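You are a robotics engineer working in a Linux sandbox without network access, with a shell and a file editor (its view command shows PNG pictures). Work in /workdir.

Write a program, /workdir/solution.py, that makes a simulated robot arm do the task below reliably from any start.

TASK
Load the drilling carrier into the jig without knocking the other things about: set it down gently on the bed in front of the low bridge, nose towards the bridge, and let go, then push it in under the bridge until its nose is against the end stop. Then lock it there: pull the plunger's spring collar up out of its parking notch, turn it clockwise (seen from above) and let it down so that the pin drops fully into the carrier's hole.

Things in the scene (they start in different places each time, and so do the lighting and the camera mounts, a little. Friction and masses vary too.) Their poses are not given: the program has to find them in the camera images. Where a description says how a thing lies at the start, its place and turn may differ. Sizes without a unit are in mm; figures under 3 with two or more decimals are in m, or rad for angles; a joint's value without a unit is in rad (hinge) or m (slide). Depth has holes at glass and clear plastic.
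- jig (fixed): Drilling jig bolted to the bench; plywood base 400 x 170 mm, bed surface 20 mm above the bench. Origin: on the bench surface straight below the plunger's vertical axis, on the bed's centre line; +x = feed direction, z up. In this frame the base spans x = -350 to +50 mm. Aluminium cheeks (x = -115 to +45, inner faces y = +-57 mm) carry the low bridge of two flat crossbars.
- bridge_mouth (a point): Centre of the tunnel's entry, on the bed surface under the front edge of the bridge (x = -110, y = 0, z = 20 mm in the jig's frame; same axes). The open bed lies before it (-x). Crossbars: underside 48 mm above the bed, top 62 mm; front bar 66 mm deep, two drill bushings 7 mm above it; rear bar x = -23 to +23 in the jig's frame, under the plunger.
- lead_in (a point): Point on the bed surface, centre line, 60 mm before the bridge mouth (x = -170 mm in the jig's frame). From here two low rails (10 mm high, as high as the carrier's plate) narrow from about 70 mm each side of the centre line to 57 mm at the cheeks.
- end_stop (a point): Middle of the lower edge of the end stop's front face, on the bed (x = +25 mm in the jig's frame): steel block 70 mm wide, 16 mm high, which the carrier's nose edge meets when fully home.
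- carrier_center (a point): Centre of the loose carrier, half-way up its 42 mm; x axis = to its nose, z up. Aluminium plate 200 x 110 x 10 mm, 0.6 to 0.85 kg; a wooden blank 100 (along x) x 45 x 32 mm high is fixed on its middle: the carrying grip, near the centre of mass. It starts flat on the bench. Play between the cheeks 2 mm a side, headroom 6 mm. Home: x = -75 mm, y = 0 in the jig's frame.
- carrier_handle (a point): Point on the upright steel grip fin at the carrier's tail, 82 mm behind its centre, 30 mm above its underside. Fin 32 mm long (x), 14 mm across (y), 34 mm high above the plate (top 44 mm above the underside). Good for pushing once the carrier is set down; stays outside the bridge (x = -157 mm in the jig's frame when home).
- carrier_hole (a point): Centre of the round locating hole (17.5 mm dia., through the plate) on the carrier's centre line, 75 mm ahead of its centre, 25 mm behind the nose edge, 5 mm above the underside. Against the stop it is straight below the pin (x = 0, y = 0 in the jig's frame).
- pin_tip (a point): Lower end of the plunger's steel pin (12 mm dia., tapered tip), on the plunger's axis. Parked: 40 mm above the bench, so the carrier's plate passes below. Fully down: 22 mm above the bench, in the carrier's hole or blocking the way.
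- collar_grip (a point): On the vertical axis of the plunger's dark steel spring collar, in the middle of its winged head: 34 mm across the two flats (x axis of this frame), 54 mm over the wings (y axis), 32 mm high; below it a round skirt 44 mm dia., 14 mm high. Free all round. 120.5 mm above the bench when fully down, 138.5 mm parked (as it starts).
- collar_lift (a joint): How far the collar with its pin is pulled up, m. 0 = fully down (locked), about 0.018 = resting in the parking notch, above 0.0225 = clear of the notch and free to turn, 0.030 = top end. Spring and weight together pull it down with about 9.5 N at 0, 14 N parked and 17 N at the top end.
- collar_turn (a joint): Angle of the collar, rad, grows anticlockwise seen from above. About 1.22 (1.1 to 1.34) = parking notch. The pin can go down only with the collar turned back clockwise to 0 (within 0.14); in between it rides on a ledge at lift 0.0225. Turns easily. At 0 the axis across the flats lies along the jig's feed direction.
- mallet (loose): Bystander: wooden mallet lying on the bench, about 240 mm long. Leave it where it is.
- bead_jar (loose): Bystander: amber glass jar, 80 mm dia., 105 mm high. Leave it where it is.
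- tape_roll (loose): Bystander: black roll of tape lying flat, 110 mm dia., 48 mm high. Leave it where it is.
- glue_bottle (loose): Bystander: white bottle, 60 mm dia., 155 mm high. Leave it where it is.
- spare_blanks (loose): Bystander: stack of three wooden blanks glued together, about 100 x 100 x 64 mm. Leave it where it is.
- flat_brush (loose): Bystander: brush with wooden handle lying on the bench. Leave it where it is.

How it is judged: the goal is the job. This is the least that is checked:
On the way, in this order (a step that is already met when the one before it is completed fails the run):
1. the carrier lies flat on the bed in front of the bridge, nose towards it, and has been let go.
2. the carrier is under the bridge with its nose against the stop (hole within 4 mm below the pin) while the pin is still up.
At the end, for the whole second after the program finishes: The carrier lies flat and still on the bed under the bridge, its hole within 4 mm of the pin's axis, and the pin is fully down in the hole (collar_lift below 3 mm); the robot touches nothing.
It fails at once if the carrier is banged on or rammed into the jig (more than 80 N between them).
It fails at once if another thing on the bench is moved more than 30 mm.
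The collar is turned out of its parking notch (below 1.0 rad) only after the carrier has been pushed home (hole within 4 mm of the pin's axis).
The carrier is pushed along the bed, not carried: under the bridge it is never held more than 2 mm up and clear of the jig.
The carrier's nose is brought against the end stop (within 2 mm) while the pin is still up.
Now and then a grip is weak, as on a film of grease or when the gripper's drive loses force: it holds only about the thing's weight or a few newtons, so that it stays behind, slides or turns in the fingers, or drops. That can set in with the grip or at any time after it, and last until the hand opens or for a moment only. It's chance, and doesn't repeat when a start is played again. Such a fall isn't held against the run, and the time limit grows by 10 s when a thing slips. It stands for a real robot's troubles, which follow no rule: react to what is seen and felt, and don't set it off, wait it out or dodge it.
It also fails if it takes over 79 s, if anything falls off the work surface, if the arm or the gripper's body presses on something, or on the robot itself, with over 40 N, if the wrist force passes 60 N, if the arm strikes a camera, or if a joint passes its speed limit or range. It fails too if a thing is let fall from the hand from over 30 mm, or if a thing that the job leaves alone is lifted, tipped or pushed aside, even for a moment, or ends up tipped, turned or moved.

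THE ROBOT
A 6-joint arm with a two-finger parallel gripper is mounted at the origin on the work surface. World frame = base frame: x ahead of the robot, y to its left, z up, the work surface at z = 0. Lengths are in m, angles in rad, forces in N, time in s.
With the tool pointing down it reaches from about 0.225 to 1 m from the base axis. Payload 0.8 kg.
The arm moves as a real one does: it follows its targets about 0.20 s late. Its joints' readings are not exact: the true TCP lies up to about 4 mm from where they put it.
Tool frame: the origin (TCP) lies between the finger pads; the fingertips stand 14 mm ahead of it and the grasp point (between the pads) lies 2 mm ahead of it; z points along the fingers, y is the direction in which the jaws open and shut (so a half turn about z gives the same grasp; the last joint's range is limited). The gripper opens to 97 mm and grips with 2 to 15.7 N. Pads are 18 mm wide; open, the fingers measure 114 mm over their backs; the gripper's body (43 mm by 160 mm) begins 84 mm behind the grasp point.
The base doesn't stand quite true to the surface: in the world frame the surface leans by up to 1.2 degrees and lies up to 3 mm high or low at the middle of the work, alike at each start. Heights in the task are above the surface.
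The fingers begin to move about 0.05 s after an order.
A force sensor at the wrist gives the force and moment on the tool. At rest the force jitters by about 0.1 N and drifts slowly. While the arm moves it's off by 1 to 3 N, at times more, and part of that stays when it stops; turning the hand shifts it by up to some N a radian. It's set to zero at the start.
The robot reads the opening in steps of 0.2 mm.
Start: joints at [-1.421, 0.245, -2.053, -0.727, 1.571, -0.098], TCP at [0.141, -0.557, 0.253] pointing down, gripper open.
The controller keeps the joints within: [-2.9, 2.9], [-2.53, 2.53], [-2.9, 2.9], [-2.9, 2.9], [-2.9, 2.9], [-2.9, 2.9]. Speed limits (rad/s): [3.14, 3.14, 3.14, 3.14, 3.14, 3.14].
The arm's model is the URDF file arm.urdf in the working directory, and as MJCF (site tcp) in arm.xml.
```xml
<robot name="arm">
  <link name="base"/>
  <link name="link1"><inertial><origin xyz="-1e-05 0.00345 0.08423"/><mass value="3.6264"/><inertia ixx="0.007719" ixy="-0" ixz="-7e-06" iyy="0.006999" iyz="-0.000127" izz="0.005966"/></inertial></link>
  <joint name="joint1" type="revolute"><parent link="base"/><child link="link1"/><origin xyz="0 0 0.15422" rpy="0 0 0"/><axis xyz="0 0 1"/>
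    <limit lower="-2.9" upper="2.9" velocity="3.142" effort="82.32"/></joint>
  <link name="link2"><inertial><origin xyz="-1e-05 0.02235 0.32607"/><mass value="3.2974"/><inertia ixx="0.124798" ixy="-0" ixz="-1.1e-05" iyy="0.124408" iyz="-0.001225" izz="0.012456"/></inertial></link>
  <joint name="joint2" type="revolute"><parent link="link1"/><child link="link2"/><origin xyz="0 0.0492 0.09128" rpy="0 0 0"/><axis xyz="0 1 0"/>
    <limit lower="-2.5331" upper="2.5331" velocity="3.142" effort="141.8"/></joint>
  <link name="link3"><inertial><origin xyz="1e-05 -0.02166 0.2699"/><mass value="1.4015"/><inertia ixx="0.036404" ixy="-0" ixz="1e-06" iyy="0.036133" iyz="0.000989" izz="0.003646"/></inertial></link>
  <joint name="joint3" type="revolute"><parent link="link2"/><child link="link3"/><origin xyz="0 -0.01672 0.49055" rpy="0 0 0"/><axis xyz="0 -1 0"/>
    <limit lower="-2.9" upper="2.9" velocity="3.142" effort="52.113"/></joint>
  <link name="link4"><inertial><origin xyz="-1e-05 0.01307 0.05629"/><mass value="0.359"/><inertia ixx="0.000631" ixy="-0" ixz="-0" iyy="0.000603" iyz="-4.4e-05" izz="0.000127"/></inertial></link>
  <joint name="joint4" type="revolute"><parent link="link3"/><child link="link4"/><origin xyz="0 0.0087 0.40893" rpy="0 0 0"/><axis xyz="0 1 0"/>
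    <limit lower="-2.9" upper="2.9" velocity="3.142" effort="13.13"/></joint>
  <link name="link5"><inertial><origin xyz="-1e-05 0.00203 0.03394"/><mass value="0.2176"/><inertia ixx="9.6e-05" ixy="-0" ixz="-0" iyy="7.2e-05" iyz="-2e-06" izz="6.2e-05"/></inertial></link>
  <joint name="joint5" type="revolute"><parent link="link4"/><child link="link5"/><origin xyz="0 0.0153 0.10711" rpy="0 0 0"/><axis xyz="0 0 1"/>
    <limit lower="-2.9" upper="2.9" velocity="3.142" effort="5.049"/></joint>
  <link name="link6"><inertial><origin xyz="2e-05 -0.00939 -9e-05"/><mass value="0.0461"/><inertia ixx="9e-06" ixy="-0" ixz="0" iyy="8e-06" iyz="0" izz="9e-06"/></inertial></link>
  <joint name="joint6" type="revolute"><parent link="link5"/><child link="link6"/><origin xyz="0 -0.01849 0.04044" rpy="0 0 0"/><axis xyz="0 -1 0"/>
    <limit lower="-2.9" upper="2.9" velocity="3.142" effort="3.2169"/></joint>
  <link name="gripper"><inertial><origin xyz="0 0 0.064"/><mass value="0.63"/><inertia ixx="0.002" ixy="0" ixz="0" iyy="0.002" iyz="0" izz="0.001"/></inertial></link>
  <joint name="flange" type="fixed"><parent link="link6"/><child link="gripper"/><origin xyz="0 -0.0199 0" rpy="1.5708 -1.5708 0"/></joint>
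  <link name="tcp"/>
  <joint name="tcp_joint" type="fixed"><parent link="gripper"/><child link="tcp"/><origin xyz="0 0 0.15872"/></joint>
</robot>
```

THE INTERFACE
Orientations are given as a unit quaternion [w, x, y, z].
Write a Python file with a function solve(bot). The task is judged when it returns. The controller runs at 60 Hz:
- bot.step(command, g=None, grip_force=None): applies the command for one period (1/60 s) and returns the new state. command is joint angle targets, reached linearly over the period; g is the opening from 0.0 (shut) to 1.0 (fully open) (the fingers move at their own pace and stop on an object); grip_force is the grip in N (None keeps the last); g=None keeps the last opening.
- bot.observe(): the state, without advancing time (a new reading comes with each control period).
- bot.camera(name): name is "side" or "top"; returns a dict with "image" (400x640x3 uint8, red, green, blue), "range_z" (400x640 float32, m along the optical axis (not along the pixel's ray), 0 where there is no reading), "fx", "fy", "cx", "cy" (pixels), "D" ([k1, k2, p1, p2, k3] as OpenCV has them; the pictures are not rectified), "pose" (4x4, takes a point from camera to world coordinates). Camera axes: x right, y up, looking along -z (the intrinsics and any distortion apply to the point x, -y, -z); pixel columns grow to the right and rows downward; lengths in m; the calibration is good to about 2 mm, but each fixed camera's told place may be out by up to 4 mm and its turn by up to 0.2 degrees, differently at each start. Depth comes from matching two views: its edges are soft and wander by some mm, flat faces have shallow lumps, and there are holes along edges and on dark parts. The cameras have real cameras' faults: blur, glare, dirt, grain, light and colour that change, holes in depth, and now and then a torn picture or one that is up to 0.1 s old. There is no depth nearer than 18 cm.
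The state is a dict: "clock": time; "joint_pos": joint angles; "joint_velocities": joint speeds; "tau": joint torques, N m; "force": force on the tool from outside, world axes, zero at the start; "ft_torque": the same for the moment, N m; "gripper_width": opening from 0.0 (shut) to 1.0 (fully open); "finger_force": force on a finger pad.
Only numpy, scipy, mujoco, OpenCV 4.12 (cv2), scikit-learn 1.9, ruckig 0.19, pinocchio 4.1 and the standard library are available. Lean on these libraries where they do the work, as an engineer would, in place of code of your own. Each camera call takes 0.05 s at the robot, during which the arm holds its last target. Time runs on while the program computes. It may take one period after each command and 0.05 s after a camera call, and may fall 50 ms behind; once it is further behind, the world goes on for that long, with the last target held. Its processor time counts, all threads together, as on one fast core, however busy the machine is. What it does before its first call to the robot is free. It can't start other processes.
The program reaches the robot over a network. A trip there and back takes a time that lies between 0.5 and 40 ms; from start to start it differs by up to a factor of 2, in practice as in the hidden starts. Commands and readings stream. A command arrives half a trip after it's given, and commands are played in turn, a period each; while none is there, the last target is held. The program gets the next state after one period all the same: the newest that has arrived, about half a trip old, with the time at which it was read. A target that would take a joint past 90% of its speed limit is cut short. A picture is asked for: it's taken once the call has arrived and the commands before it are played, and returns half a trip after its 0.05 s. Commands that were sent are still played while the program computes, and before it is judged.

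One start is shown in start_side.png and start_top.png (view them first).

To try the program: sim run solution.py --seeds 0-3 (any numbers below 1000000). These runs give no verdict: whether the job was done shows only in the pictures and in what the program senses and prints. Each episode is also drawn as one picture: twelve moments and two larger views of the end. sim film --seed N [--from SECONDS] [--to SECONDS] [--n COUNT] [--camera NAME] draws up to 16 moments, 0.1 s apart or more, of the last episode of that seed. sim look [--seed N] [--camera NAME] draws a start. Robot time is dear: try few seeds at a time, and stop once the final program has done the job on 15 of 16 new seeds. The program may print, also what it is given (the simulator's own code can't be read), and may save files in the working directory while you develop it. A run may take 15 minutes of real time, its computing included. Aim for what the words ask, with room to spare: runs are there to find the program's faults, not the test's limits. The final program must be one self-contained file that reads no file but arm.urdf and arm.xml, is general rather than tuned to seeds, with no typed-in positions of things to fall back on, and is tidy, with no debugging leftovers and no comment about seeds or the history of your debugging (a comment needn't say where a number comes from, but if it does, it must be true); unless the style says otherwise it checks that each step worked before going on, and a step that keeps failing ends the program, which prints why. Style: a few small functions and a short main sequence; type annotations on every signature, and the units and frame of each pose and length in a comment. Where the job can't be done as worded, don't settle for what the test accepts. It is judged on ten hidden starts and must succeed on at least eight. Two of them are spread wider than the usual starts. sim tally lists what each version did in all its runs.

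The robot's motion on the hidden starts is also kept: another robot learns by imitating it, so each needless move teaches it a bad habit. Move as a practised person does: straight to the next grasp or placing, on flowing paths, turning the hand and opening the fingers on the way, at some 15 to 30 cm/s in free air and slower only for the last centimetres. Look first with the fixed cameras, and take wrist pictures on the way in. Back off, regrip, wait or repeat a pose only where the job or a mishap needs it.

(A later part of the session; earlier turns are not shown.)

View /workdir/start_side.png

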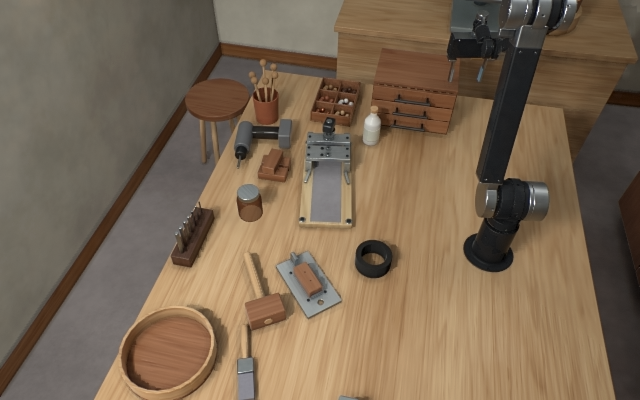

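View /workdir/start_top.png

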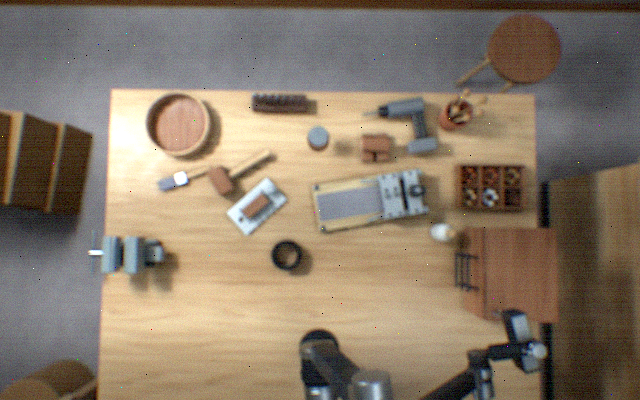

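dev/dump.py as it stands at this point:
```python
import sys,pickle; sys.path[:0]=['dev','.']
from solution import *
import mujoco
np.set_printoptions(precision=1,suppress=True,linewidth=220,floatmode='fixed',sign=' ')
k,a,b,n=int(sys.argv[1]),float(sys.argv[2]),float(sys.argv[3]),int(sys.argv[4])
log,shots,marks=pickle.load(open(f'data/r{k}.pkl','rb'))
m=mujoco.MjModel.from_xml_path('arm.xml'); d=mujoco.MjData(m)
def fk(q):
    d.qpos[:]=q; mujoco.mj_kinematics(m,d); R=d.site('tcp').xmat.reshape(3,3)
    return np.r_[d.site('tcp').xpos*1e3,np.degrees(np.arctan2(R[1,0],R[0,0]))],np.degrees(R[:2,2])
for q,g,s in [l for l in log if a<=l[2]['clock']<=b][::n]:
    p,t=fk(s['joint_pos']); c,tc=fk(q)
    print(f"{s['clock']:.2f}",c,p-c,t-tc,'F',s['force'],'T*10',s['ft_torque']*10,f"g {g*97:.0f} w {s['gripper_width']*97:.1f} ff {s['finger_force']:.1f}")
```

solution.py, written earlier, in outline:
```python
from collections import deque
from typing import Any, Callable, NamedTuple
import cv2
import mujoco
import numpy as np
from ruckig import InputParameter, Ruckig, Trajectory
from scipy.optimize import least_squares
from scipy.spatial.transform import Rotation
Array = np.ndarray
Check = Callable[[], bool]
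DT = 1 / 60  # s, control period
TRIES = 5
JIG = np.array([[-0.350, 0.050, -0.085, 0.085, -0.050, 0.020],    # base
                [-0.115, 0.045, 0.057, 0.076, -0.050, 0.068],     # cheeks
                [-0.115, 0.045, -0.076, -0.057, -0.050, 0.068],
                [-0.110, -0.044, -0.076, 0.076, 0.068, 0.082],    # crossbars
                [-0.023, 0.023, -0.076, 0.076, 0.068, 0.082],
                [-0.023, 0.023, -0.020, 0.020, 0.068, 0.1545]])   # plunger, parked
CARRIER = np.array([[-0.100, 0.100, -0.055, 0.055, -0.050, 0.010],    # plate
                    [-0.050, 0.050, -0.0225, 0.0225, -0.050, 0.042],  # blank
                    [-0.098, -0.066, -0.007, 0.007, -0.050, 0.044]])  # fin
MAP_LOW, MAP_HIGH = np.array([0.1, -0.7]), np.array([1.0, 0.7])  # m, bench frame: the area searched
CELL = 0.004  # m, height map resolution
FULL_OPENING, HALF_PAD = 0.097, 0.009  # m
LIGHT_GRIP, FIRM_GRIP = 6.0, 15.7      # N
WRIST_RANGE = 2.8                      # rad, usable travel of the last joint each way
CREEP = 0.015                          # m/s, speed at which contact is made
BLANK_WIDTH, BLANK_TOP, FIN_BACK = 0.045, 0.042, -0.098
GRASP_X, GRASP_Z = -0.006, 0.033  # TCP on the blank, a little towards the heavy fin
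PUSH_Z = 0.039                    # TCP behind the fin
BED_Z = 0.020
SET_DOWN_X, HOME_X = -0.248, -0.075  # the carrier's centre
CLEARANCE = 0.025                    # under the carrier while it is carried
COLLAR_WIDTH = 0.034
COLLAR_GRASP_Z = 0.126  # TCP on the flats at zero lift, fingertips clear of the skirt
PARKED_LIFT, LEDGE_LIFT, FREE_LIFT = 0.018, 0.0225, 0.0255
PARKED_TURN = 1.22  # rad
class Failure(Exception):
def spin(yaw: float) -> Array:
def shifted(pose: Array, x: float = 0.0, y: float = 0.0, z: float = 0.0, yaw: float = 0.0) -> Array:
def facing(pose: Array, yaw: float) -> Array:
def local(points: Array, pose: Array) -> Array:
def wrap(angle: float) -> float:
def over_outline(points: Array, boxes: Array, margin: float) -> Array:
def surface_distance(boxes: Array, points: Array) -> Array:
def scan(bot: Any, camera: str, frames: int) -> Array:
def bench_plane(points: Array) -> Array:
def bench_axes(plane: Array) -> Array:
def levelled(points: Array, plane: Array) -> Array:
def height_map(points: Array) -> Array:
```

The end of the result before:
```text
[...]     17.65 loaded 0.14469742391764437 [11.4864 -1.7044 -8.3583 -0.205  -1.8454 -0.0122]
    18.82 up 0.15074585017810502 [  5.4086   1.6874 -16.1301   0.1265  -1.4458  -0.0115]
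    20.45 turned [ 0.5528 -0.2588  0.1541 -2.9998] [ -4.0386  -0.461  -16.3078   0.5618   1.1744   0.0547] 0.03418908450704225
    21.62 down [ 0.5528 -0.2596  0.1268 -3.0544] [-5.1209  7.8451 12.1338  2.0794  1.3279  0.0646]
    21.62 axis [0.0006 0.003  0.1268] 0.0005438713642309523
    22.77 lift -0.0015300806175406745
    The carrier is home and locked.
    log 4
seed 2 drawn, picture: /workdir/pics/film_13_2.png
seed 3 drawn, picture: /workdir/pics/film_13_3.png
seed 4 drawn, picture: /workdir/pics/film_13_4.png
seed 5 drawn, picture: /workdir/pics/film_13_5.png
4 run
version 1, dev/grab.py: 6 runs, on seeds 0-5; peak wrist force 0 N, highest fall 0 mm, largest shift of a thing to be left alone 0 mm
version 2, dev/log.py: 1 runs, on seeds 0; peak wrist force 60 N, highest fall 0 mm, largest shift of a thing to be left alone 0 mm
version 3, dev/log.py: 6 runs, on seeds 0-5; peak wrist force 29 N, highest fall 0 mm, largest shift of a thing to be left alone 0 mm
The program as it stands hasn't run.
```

```bash
cd /workdir; python dev/dump.py 5 17.7 19.4 3;echo; python dev/dump.py 6 5.2 6.4 2; echo; python dev/dump.py 6 8.9 9.9 3
cat > dev/fitv.py <<'E'
import sys,pickle; sys.path[:0]=['dev','.']
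from solution import *
np.set_printoptions(precision=4,suppress=True,linewidth=200)
class R:
    def __init__(s,sh): s.sh=list(sh)
    def camera(s,n): return s.sh.pop(0)[2]
def get(k):
    log,shots,marks=pickle.load(open(f'data/r{k}.pkl','rb')); r=R(shots); return log,shots,marks,r,Scene(r)
if __name__=='__main__':
  rows=[]
  for k,i in ((5,6),(5,7),(3,6),(3,7)):
    log,shots,marks,r,s=get(k); r.sh=[shots[i]]; P=s.look(1); p=local(P,shifted(s.jig,x=SET_DOWN_X))
    p=p[(abs(p[:,0])<.14)&(abs(p[:,1])<.1)]; p=p[p[:,2].argsort()]
    col=cv2.applyColorMap((np.clip(p[:,2]/.12,0,1)*255).astype(np.uint8)[:,None],cv2.COLORMAP_TURBO)[:,0]
    a=np.zeros((400,560,3),np.uint8); b=a.copy()
    for q,c in zip(p,col):
        cv2.circle(a,(int((q[0]+.14)*2000),int((.1-q[1])*2000)),2,c.tolist(),-1)
        if abs(q[1])<.055: cv2.circle(b,(int((q[0]+.14)*2000),int((.19-q[2])*2000)),1,c.tolist(),-1)
    rows.append(np.hstack([cv2.resize(shots[i][2]['image'][100:270,230:400,::-1],(400,400)),a,b]))
  cv2.imwrite('/tmp/a.png',np.vstack(rows))
E
python dev/fitv.py
```

View /tmp/a.png

```text
17.71 [ 612.4   28.5   60.3   79.7] [-0.2 -1.3  1.1  0.0] [ 0.1 -0.0] F [-2.0  1.2 -0.3] T*10 [-0.0 -0.2  0.1] g 0 w 46.2 ff 0.0
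17.76 [ 612.4   28.5   60.3   79.7] [-0.2 -1.0  0.8  0.0] [ 0.1 -0.0] F [-2.2  1.4 -0.5] T*10 [-0.1 -0.2  0.1] g 0 w 38.9 ff 0.0
17.81 [ 612.4   28.5   60.3   79.7] [-0.2 -0.8  0.5 -0.0] [ 0.0 -0.0] F [-2.0  1.7  0.1] T*10 [ 0.1 -0.1  0.2] g 0 w 31.6 ff 0.0
17.86 [ 612.4   28.5   60.3   79.7] [-0.1 -0.6  0.3 -0.0] [ 0.0 -0.0] F [-2.2  1.8  0.3] T*10 [-0.1 -0.2  0.1] g 0 w 24.2 ff 0.0
17.91 [ 612.4   28.5   60.3   79.7] [-0.1 -0.6  0.2 -0.0] [ 0.0 -0.0] F [-2.2  1.5  0.2] T*10 [-0.1 -0.2  0.2] g 0 w 16.7 ff 0.0
17.96 [ 612.4   28.5   60.3   79.7] [-0.1 -0.5  0.2 -0.0] [ 0.0 -0.0] F [-2.2  1.5 -0.1] T*10 [-0.1 -0.1  0.1] g 0 w 9.2 ff 0.0
18.01 [ 612.4   28.3   60.3   79.7] [ 0.0 -0.1  0.1 -0.0] [ 0.0 -0.0] F [-2.2  1.5  0.2] T*10 [-0.2 -0.3  0.2] g 0 w 3.4 ff 0.0
18.06 [ 612.1   27.0   60.4   79.7] [ 0.2  1.2  0.1 -0.0] [ 0.0 -0.0] F [-2.1  1.6  0.1] T*10 [-0.2 -0.1  0.2] g 0 w 1.1 ff 0.0
18.11 [ 611.7   24.6   60.4   79.7] [ 0.7  3.6  0.0 -0.0] [ 0.0 -0.0] F [-2.1  1.7  0.1] T*10 [-0.1 -0.1  0.1] g 0 w 0.4 ff 0.0
18.16 [ 611.2   21.7   60.4   79.7] [ 1.2  6.6 -0.0 -0.0] [ 0.0 -0.0] F [-2.0  1.6  0.1] T*10 [-0.1 -0.3  0.1] g 0 w 0.4 ff 0.0
18.21 [ 610.6   18.7   60.4   79.7] [ 1.8  9.5 -0.1 -0.0] [ 0.0 -0.0] F [-2.1  1.6  0.1] T*10 [-0.1 -0.2  0.1] g 0 w 0.4 ff 0.0
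18.26 [ 610.1   15.8   60.5   79.7] [ 2.3 12.4 -0.1  0.1] [ 0.0  0.0] F [-1.8  2.1  0.4] T*10 [ 0.1  0.0  0.2] g 0 w 0.4 ff 0.0
18.31 [ 609.5   12.8   60.5   79.7] [ 2.9 14.4 -0.1  0.2] [ 0.0  0.0] F [-1.5  2.3  0.4] T*10 [ 0.0 -0.0  0.2] g 0 w 0.4 ff 0.0
18.36 [ 609.0    9.9   60.5   79.7] [ 3.5 15.2 -0.1  0.2] [-0.0  0.0] F [-1.8  1.6  0.3] T*10 [ 0.1 -0.1  0.0] g 0 w 0.4 ff 0.0
18.41 [ 608.5    6.9   60.6   79.7] [ 4.3 15.4 -0.1  0.2] [ 0.0 -0.0] F [-2.1  1.9 -0.2] T*10 [-0.0 -0.1  0.2] g 0 w 0.4 ff 0.0
18.46 [ 608.0    4.1   60.6   79.7] [  5.1  15.0   0.1   0.2] [ 0.1 -0.0] F [-1.6  2.4  0.6] T*10 [-0.1 -0.4  0.1] g 0 w 0.4 ff 0.0
18.51 [ 607.6    1.9   60.6   79.7] [ 4.8 13.8 -0.3  0.2] [ 0.1 -0.0] F [-1.2  2.9 -0.8] T*10 [-0.2 -0.3  0.2] g 0 w 0.4 ff 0.0
18.56 [ 607.2    0.1   60.6   79.7] [ 3.8 12.2 -1.0  0.1] [-0.0  0.0] F [-2.0  2.5 -0.4] T*10 [-0.2 -0.2  0.2] g 0 w 0.4 ff 0.0
18.61 [606.8  -2.3  60.7  79.7] [ 3.0 11.5 -1.7  0.1] [-0.1  0.0] F [-2.3  1.3 -0.1] T*10 [-0.2 -0.1  0.2] g 0 w 0.4 ff 0.0
18.66 [606.0  -6.5  60.7  79.7] [ 3.4 13.9 -1.9  0.1] [-0.0  0.2] F [-1.3  4.4  3.5] T*10 [ 5.2 -1.0  0.1] g 0 w 0.4 ff 1.6
18.71 [605.1 -11.8  60.8  79.7] [ 3.7 16.8 -2.3  0.1] [-0.1  0.2] F [-1.4  5.2  3.2] T*10 [ 5.2 -1.0  0.1] g 0 w 0.4 ff 1.5
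18.76 [604.0 -17.7  60.8  79.7] [ 4.0 19.9 -2.3  0.1] [-0.1  0.2] F [-1.1  5.1  1.7] T*10 [ 4.6 -1.0  0.0] g 0 w 0.4 ff 1.3
18.81 [602.9 -23.6  60.9  79.7] [ 3.9 22.3 -2.3  0.1] [-0.2  0.2] F [-0.9  4.4  0.7] T*10 [ 4.1 -0.9  0.2] g 0 w 0.4 ff 1.1
18.86 [601.8 -29.5  60.9  79.7] [ 3.8 23.7 -2.3  0.1] [-0.2  0.2] F [-0.9  4.3 -1.4] T*10 [ 3.3 -0.9  0.2] g 0 w 0.4 ff 0.9
18.91 [600.8 -35.4  61.0  79.7] [ 3.6 24.5 -2.3  0.1] [-0.2  0.1] F [-0.6  3.5 -2.3] T*10 [ 3.0 -0.8  0.4] g 0 w 0.4 ff 0.8
18.96 [599.7 -41.3  61.1  79.7] [ 3.6 25.0 -2.1  0.0] [-0.2  0.1] F [-1.2  4.3 -1.8] T*10 [ 3.0 -0.8  0.4] g 0 w 0.4 ff 0.8
19.01 [598.6 -47.2  61.1  79.7] [ 3.8 25.2 -1.8  0.0] [-0.2  0.1] F [-1.7  3.7 -2.7] T*10 [ 3.1 -0.7  0.3] g 0 w 0.4 ff 0.8
19.06 [597.5 -53.1  61.2  79.7] [ 4.1 28.4 -1.6  0.1] [-0.1  0.7] F [-2.8 18.9  0.8] T*10 [ 30.5   0.5   0.2] g 0 w 0.4 ff 8.4
19.11 [597.5 -53.5  61.2  79.7] [ 3.1 26.7 -1.4  0.3] [-0.1  1.1] F [ 1.9 16.0 -1.1] T*10 [21.2 -3.8  0.4] g 0 w 0.4 ff 4.9
19.16 [599.4 -42.9  61.1  79.7] [ 0.1  5.5 -0.8  0.2] [-0.1 -0.1] F [-2.4  2.2  1.0] T*10 [-0.1 -0.0  0.2] g 0 w 0.4 ff 0.0
19.21 [600.0 -39.3  61.0  79.7] [-0.9 -4.5 -0.3 -0.0] [-0.1 -0.1] F [-2.4  0.5  0.4] T*10 [-0.9 -0.1  0.2] g 0 w 0.4 ff 0.0
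19.26 [600.1 -38.8  61.0  79.7] [-1.2 -7.6 -0.0 -0.2] [-0.0 -0.1] F [-2.3  0.4  0.2] T*10 [-0.8 -0.2  0.1] g 0 w 0.4 ff 0.0
19.31 [600.5 -37.0  61.0  79.7] [-1.5 -9.4 -0.0 -0.2] [-0.0 -0.1] F [-2.0  1.8  0.1] T*10 [ 0.1 -0.1 -0.1] g 0 w 0.4 ff 0.0
19.36 [601.1 -33.6  61.0  79.7] [ -2.1 -12.7   0.0  -0.2] [-0.0 -0.1] F [-2.1  1.4 -0.0] T*10 [-0.4  0.0  0.1] g 0 w 0.4 ff 0.0

5.21 [ 471.7  305.0   34.7   47.7] [-2.1 -1.4  4.4 -0.0] [-0.1 -0.1] F [-2.3 -1.2 -0.6] T*10 [-0.1  0.4 -0.0] g 0 w 78.0 ff 0.0
5.24 [ 471.7  305.0   34.7   47.7] [-2.1 -1.4  3.3 -0.0] [-0.1 -0.1] F [-1.8 -1.4  0.1] T*10 [-0.1  0.1  0.0] g 0 w 78.0 ff 0.0
5.28 [ 471.7  305.0   34.7   47.7] [-1.8 -1.2  2.6 -0.0] [-0.1 -0.1] F [-1.8 -0.7 -0.7] T*10 [ 0.1  0.3  0.1] g 0 w 76.3 ff 0.0
5.31 [ 471.7  305.0   34.7   47.7] [-1.4 -1.0  2.1 -0.0] [-0.0 -0.1] F [-1.6 -0.8 -0.6] T*10 [-0.0  0.2  0.2] g 0 w 72.9 ff 0.0
5.34 [ 471.7  305.0   34.7   47.7] [-1.0 -0.8  1.8 -0.0] [-0.0 -0.0] F [-2.0 -0.6 -0.1] T*10 [-0.0  0.3  0.1] g 0 w 68.8 ff 0.0
5.38 [ 471.7  305.0   34.7   47.7] [-0.8 -0.6  1.5 -0.0] [ 0.0 -0.0] F [-1.7 -0.6 -0.1] T*10 [ 0.0  0.2 -0.0] g 0 w 64.2 ff 0.0
5.41 [ 471.7  305.0   34.7   47.7] [-0.5 -0.5  1.3 -0.0] [ 0.0 -0.0] F [-1.9 -0.6 -0.0] T*10 [ 0.1  0.3  0.1] g 0 w 59.5 ff 0.0
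5.44 [ 471.7  305.0   34.7   47.7] [-0.5 -0.3  1.1 -0.0] [ 0.0  0.0] F [-3.0 -2.8  2.7] T*10 [-0.4  5.8  0.4] g 0 w 54.7 ff 2.2
5.47 [ 471.7  305.0   34.7   47.7] [-0.9  0.6  0.9  0.0] [-0.1  0.2] F [-4.4  2.7  2.1] T*10 [ 5.9  5.1 -0.4] g 0 w 49.8 ff 1.6
5.51 [ 471.7  305.0   34.7   47.7] [-0.7  0.6  0.9  0.0] [-0.0  0.2] F [-1.3  1.3 -1.9] T*10 [ 2.3 -2.5  0.3] g 0 w 45.3 ff 5.7
5.54 [ 471.7  305.0   34.7   47.7] [-0.5  0.5  0.9  0.0] [-0.0  0.1] F [-3.5 -2.9  4.1] T*10 [-2.7  5.3 -0.3] g 0 w 45.3 ff 6.0
5.58 [ 471.7  305.0   34.7   47.7] [-0.5  0.5  0.9  0.0] [ 0.0  0.1] F [-4.3 -2.4  5.4] T*10 [-1.4  6.7 -0.0] g 0 w 45.3 ff 8.8
5.61 [ 471.7  305.0   34.7   47.7] [-0.5  0.6  0.9  0.0] [ 0.0  0.1] F [-4.2 -2.3  5.8] T*10 [-1.0  6.9  0.1] g 0 w 45.1 ff 11.6
5.64 [ 471.7  305.0   34.7   47.7] [-0.4  0.6  0.9  0.0] [ 0.0  0.1] F [-4.2 -2.5  6.0] T*10 [-1.1  7.1  0.0] g 0 w 45.1 ff 14.3
5.67 [ 471.7  305.0   34.8   47.7] [-0.4  0.6  0.8  0.0] [ 0.0  0.1] F [-4.1 -2.5  6.2] T*10 [-1.2  7.4 -0.0] g 0 w 45.1 ff 15.7
5.71 [ 471.7  305.0   35.2   47.7] [-0.4  0.6  0.3  0.0] [ 0.0  0.1] F [-4.0 -1.1  4.9] T*10 [-0.4  5.1 -0.1] g 0 w 45.1 ff 15.7
5.74 [ 471.7  305.1   36.2   47.7] [-0.4  0.6 -0.7  0.0] [ 0.0  0.1] F [-4.1 -1.4  5.8] T*10 [-0.7  5.4  0.1] g 0 w 45.1 ff 15.7
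5.78 [ 471.7  305.1   38.0   47.7] [-0.4  0.6 -2.5  0.0] [ 0.0  0.1] F [-4.3 -1.7  5.5] T*10 [-1.1  5.8  0.1] g 0 w 45.1 ff 15.7
5.81 [ 471.8  305.1   40.7   47.7] [-0.5  0.5 -5.2  0.0] [ 0.0  0.1] F [-4.4 -1.7  5.6] T*10 [-1.2  5.9  0.1] g 0 w 45.1 ff 15.7
5.84 [ 471.8  305.2   44.2   47.7] [-0.5  0.5 -8.7  0.0] [ 0.0  0.1] F [-4.4 -1.8  5.6] T*10 [-1.1  5.9  0.1] g 0 w 45.1 ff 15.7
5.88 [ 471.8  305.2   48.5   47.7] [ -0.5   0.4 -12.9   0.0] [ 0.0  0.1] F [-4.3 -1.6  5.6] T*10 [-1.0  5.9 -0.0] g 0 w 45.1 ff 15.7
5.91 [ 471.9  305.3   53.1   47.7] [ -0.6   0.4 -17.6   0.0] [ 0.0  0.1] F [-3.9 -1.2  6.4] T*10 [-0.4  4.6  0.1] g 0 w 45.1 ff 15.7
5.94 [ 471.9  305.3   58.1   47.7] [ -0.7   0.3 -22.6   0.0] [-0.1  0.1] F [ 0.4  1.4 -1.2] T*10 [ 3.4 -3.1  0.3] g 0 w 45.1 ff 15.7
5.97 [ 471.9  305.4   63.1   47.7] [ -1.4  -0.3 -27.5   0.0] [-0.3 -0.1] F [-0.0  0.7 -6.2] T*10 [ 1.8 -1.6  0.1] g 0 w 45.1 ff 15.7
6.01 [ 472.0  305.5   68.1   47.7] [ -2.5  -0.9 -31.8   0.0] [-0.6 -0.2] F [-3.7 -1.2 -9.1] T*10 [ 0.0  1.8 -0.3] g 0 w 45.1 ff 15.7
6.04 [ 472.0  305.5   73.1   47.7] [ -2.9  -1.2 -34.6   0.0] [-0.7 -0.3] F [-2.8 -1.8 -7.4] T*10 [ 0.0  1.0  0.1] g 0 w 45.1 ff 15.7
6.08 [ 472.1  305.6   78.1   47.7] [ -2.8  -1.3 -36.1   0.0] [-0.7 -0.3] F [-2.2 -1.2 -7.6] T*10 [ 0.3  0.7  0.1] g 0 w 45.1 ff 15.7
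6.11 [ 472.1  305.7   83.1   47.7] [ -2.7  -1.3 -36.8   0.0] [-0.6 -0.3] F [-1.6 -1.3 -6.8] T*10 [ 0.1  0.6  0.1] g 0 w 45.1 ff 15.7
6.14 [ 472.1  305.7   88.1   47.7] [ -2.6  -1.2 -37.1   0.0] [-0.6 -0.3] F [-2.6 -2.0 -7.4] T*10 [ 0.1  0.6  0.0] g 0 w 44.9 ff 15.7
6.17 [ 472.2  305.8   93.1   47.7] [ -2.1  -1.1 -36.8   0.0] [-0.4 -0.2] F [-3.0 -2.3 -0.8] T*10 [-0.2  0.6  0.2] g 0 w 38.9 ff 0.0
6.21 [ 472.2  305.8   93.1   47.7] [ -1.2  -0.7 -31.0   0.0] [-0.2 -0.1] F [-2.7 -1.3  0.6] T*10 [-0.1  0.3  0.1] g 78 w 28.9 ff 0.0
6.24 [ 472.2  305.8   93.1   47.7] [ -0.6  -0.4 -25.5   0.0] [-0.1 -0.1] F [-3.3  0.2  0.1] T*10 [-0.1  0.3 -0.0] g 78 w 19.0 ff 0.0
6.28 [ 472.2  305.8   93.1   47.7] [ -0.1  -0.1 -20.2   0.0] [-0.0 -0.0] F [-2.2  0.6 -0.3] T*10 [ 0.0  0.3 -0.1] g 78 w 14.7 ff 0.0
6.31 [ 472.2  305.8   93.1   47.7] [  0.3   0.1 -15.4   0.0] [ 0.0  0.0] F [-2.9  0.4 -0.2] T*10 [-0.1  0.3 -0.0] g 78 w 17.3 ff 0.0
6.34 [ 472.2  305.8   93.1   47.7] [  0.6   0.2 -11.4   0.0] [ 0.1  0.1] F [-2.4 -0.3 -0.2] T*10 [ 0.0  0.3  0.0] g 78 w 21.0 ff 0.0
6.38 [ 472.2  305.8   93.1   47.7] [ 0.7  0.3 -8.2  0.0] [ 0.1  0.1] F [-2.1 -0.1 -0.6] T*10 [-0.2  0.3 -0.0] g 78 w 25.5 ff 0.0

8.91 [ 472.9  300.7   35.0   48.9] [ 0.8  1.6  2.5  0.1] [ 0.2  0.1] F [-1.8 -1.0 -0.6] T*10 [-0.2  0.2  0.1] g 0 w 72.9 ff 0.0
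8.96 [ 472.9  300.7   35.0   48.9] [ 0.7  1.2  1.9  0.0] [ 0.1  0.1] F [-1.4 -0.7 -0.3] T*10 [-0.1  0.2  0.0] g 0 w 66.5 ff 0.0
9.01 [ 472.9  300.7   35.0   48.9] [ 0.6  0.8  1.5  0.0] [ 0.1  0.1] F [-1.6 -0.8 -0.4] T*10 [-0.1  0.2 -0.0] g 0 w 59.5 ff 0.0
9.06 [ 472.9  300.7   35.0   48.9] [ 0.1  1.2  1.2  0.0] [ 0.0  0.2] F [-5.8  3.5  2.7] T*10 [ 6.1  7.7 -0.4] g 0 w 52.2 ff 2.0
9.11 [ 472.9  300.7   35.0   48.9] [ 0.4  0.6  1.1  0.0] [ 0.1  0.1] F [ 0.9  0.4 -2.5] T*10 [ 0.9 -4.9  0.1] g 0 w 45.3 ff 6.6
9.16 [ 472.9  300.7   35.0   48.9] [ 0.6  0.5  1.1  0.0] [ 0.1  0.1] F [-4.2 -1.1  5.0] T*10 [ 0.6  6.4  0.1] g 0 w 45.3 ff 7.4
9.21 [ 472.9  300.7   35.0   48.9] [ 0.6  0.5  1.1  0.0] [ 0.1  0.1] F [-4.5 -1.2  5.5] T*10 [ 0.3  6.8  0.2] g 0 w 45.3 ff 11.6
9.26 [ 472.9  300.7   35.0   48.9] [ 0.6  0.5  1.1  0.0] [ 0.1  0.1] F [-4.5 -1.3  5.7] T*10 [ 0.4  7.3  0.2] g 0 w 45.1 ff 15.7
9.31 [ 473.0  300.8   35.6   48.9] [ 0.6  0.4  0.5  0.0] [ 0.1  0.1] F [-3.3 -0.3  2.3] T*10 [ 2.0  3.4 -0.9] g 0 w 45.1 ff 15.7
9.36 [ 473.0  300.8   37.4   48.9] [ 0.5  0.4 -1.4  0.0] [ 0.1  0.1] F [-2.6  0.2  2.2] T*10 [ 2.5  2.1 -0.8] g 0 w 45.1 ff 15.7
9.41 [ 473.0  300.8   41.0   48.9] [ 0.5  0.3 -5.2  0.0] [ 0.1  0.1] F [-2.3  0.1  1.8] T*10 [ 2.2  1.8 -0.9] g 0 w 45.1 ff 15.7
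9.46 [ 473.0  300.9   46.6   48.9] [  0.4   0.2 -10.8   0.0] [ 0.1  0.1] F [-2.3 -0.0  1.5] T*10 [ 2.0  1.6 -1.0] g 0 w 45.1 ff 15.7
9.51 [ 473.1  301.0   53.5   48.9] [  0.3   0.1 -17.7   0.0] [ 0.1  0.0] F [-0.9 -0.0  2.6] T*10 [ 2.2  0.1 -0.8] g 0 w 45.1 ff 15.7
9.56 [ 473.2  301.1   60.9   48.9] [ -0.6  -0.7 -25.4  -0.0] [-0.2 -0.1] F [-0.1 -0.6 -0.7] T*10 [ 1.9 -2.0 -0.6] g 0 w 45.1 ff 15.7
9.61 [ 473.2  301.2   68.4   48.9] [ -1.9  -1.6 -31.5  -0.0] [-0.5 -0.3] F [-1.3 -1.8 -2.8] T*10 [-0.7 -1.0 -0.0] g 0 w 45.1 ff 15.7
9.66 [ 473.3  301.3   75.9   48.9] [ -2.3  -2.0 -34.7  -0.0] [-0.6 -0.3] F [-1.9 -1.7 -2.7] T*10 [-1.2 -0.9  0.1] g 0 w 45.1 ff 15.7
9.71 [ 473.4  301.4   83.4   48.9] [ -2.2  -2.0 -36.0  -0.0] [-0.5 -0.3] F [-2.8 -0.9 -2.6] T*10 [ 0.1  0.5  0.0] g 0 w 45.1 ff 15.7
9.76 [ 473.4  301.5   90.9   48.9] [ -2.0  -2.1 -36.3  -0.0] [-0.4 -0.3] F [-0.1 -3.8  1.5] T*10 [-3.6 -1.9  0.1] g 0 w 41.7 ff 0.0
9.81 [ 473.4  301.5   93.4   48.9] [ -1.9  -2.0 -31.2  -0.0] [-0.3 -0.2] F [-1.5 -0.7  0.1] T*10 [-0.5  0.1  0.1] g 78 w 26.9 ff 0.0
9.86 [ 473.4  301.5   93.4   48.9] [ -2.3  -2.2 -24.1  -0.0] [-0.3 -0.2] F [-1.6 -1.3  0.1] T*10 [-0.2  0.1  0.1] g 78 w 12.2 ff 0.0
```

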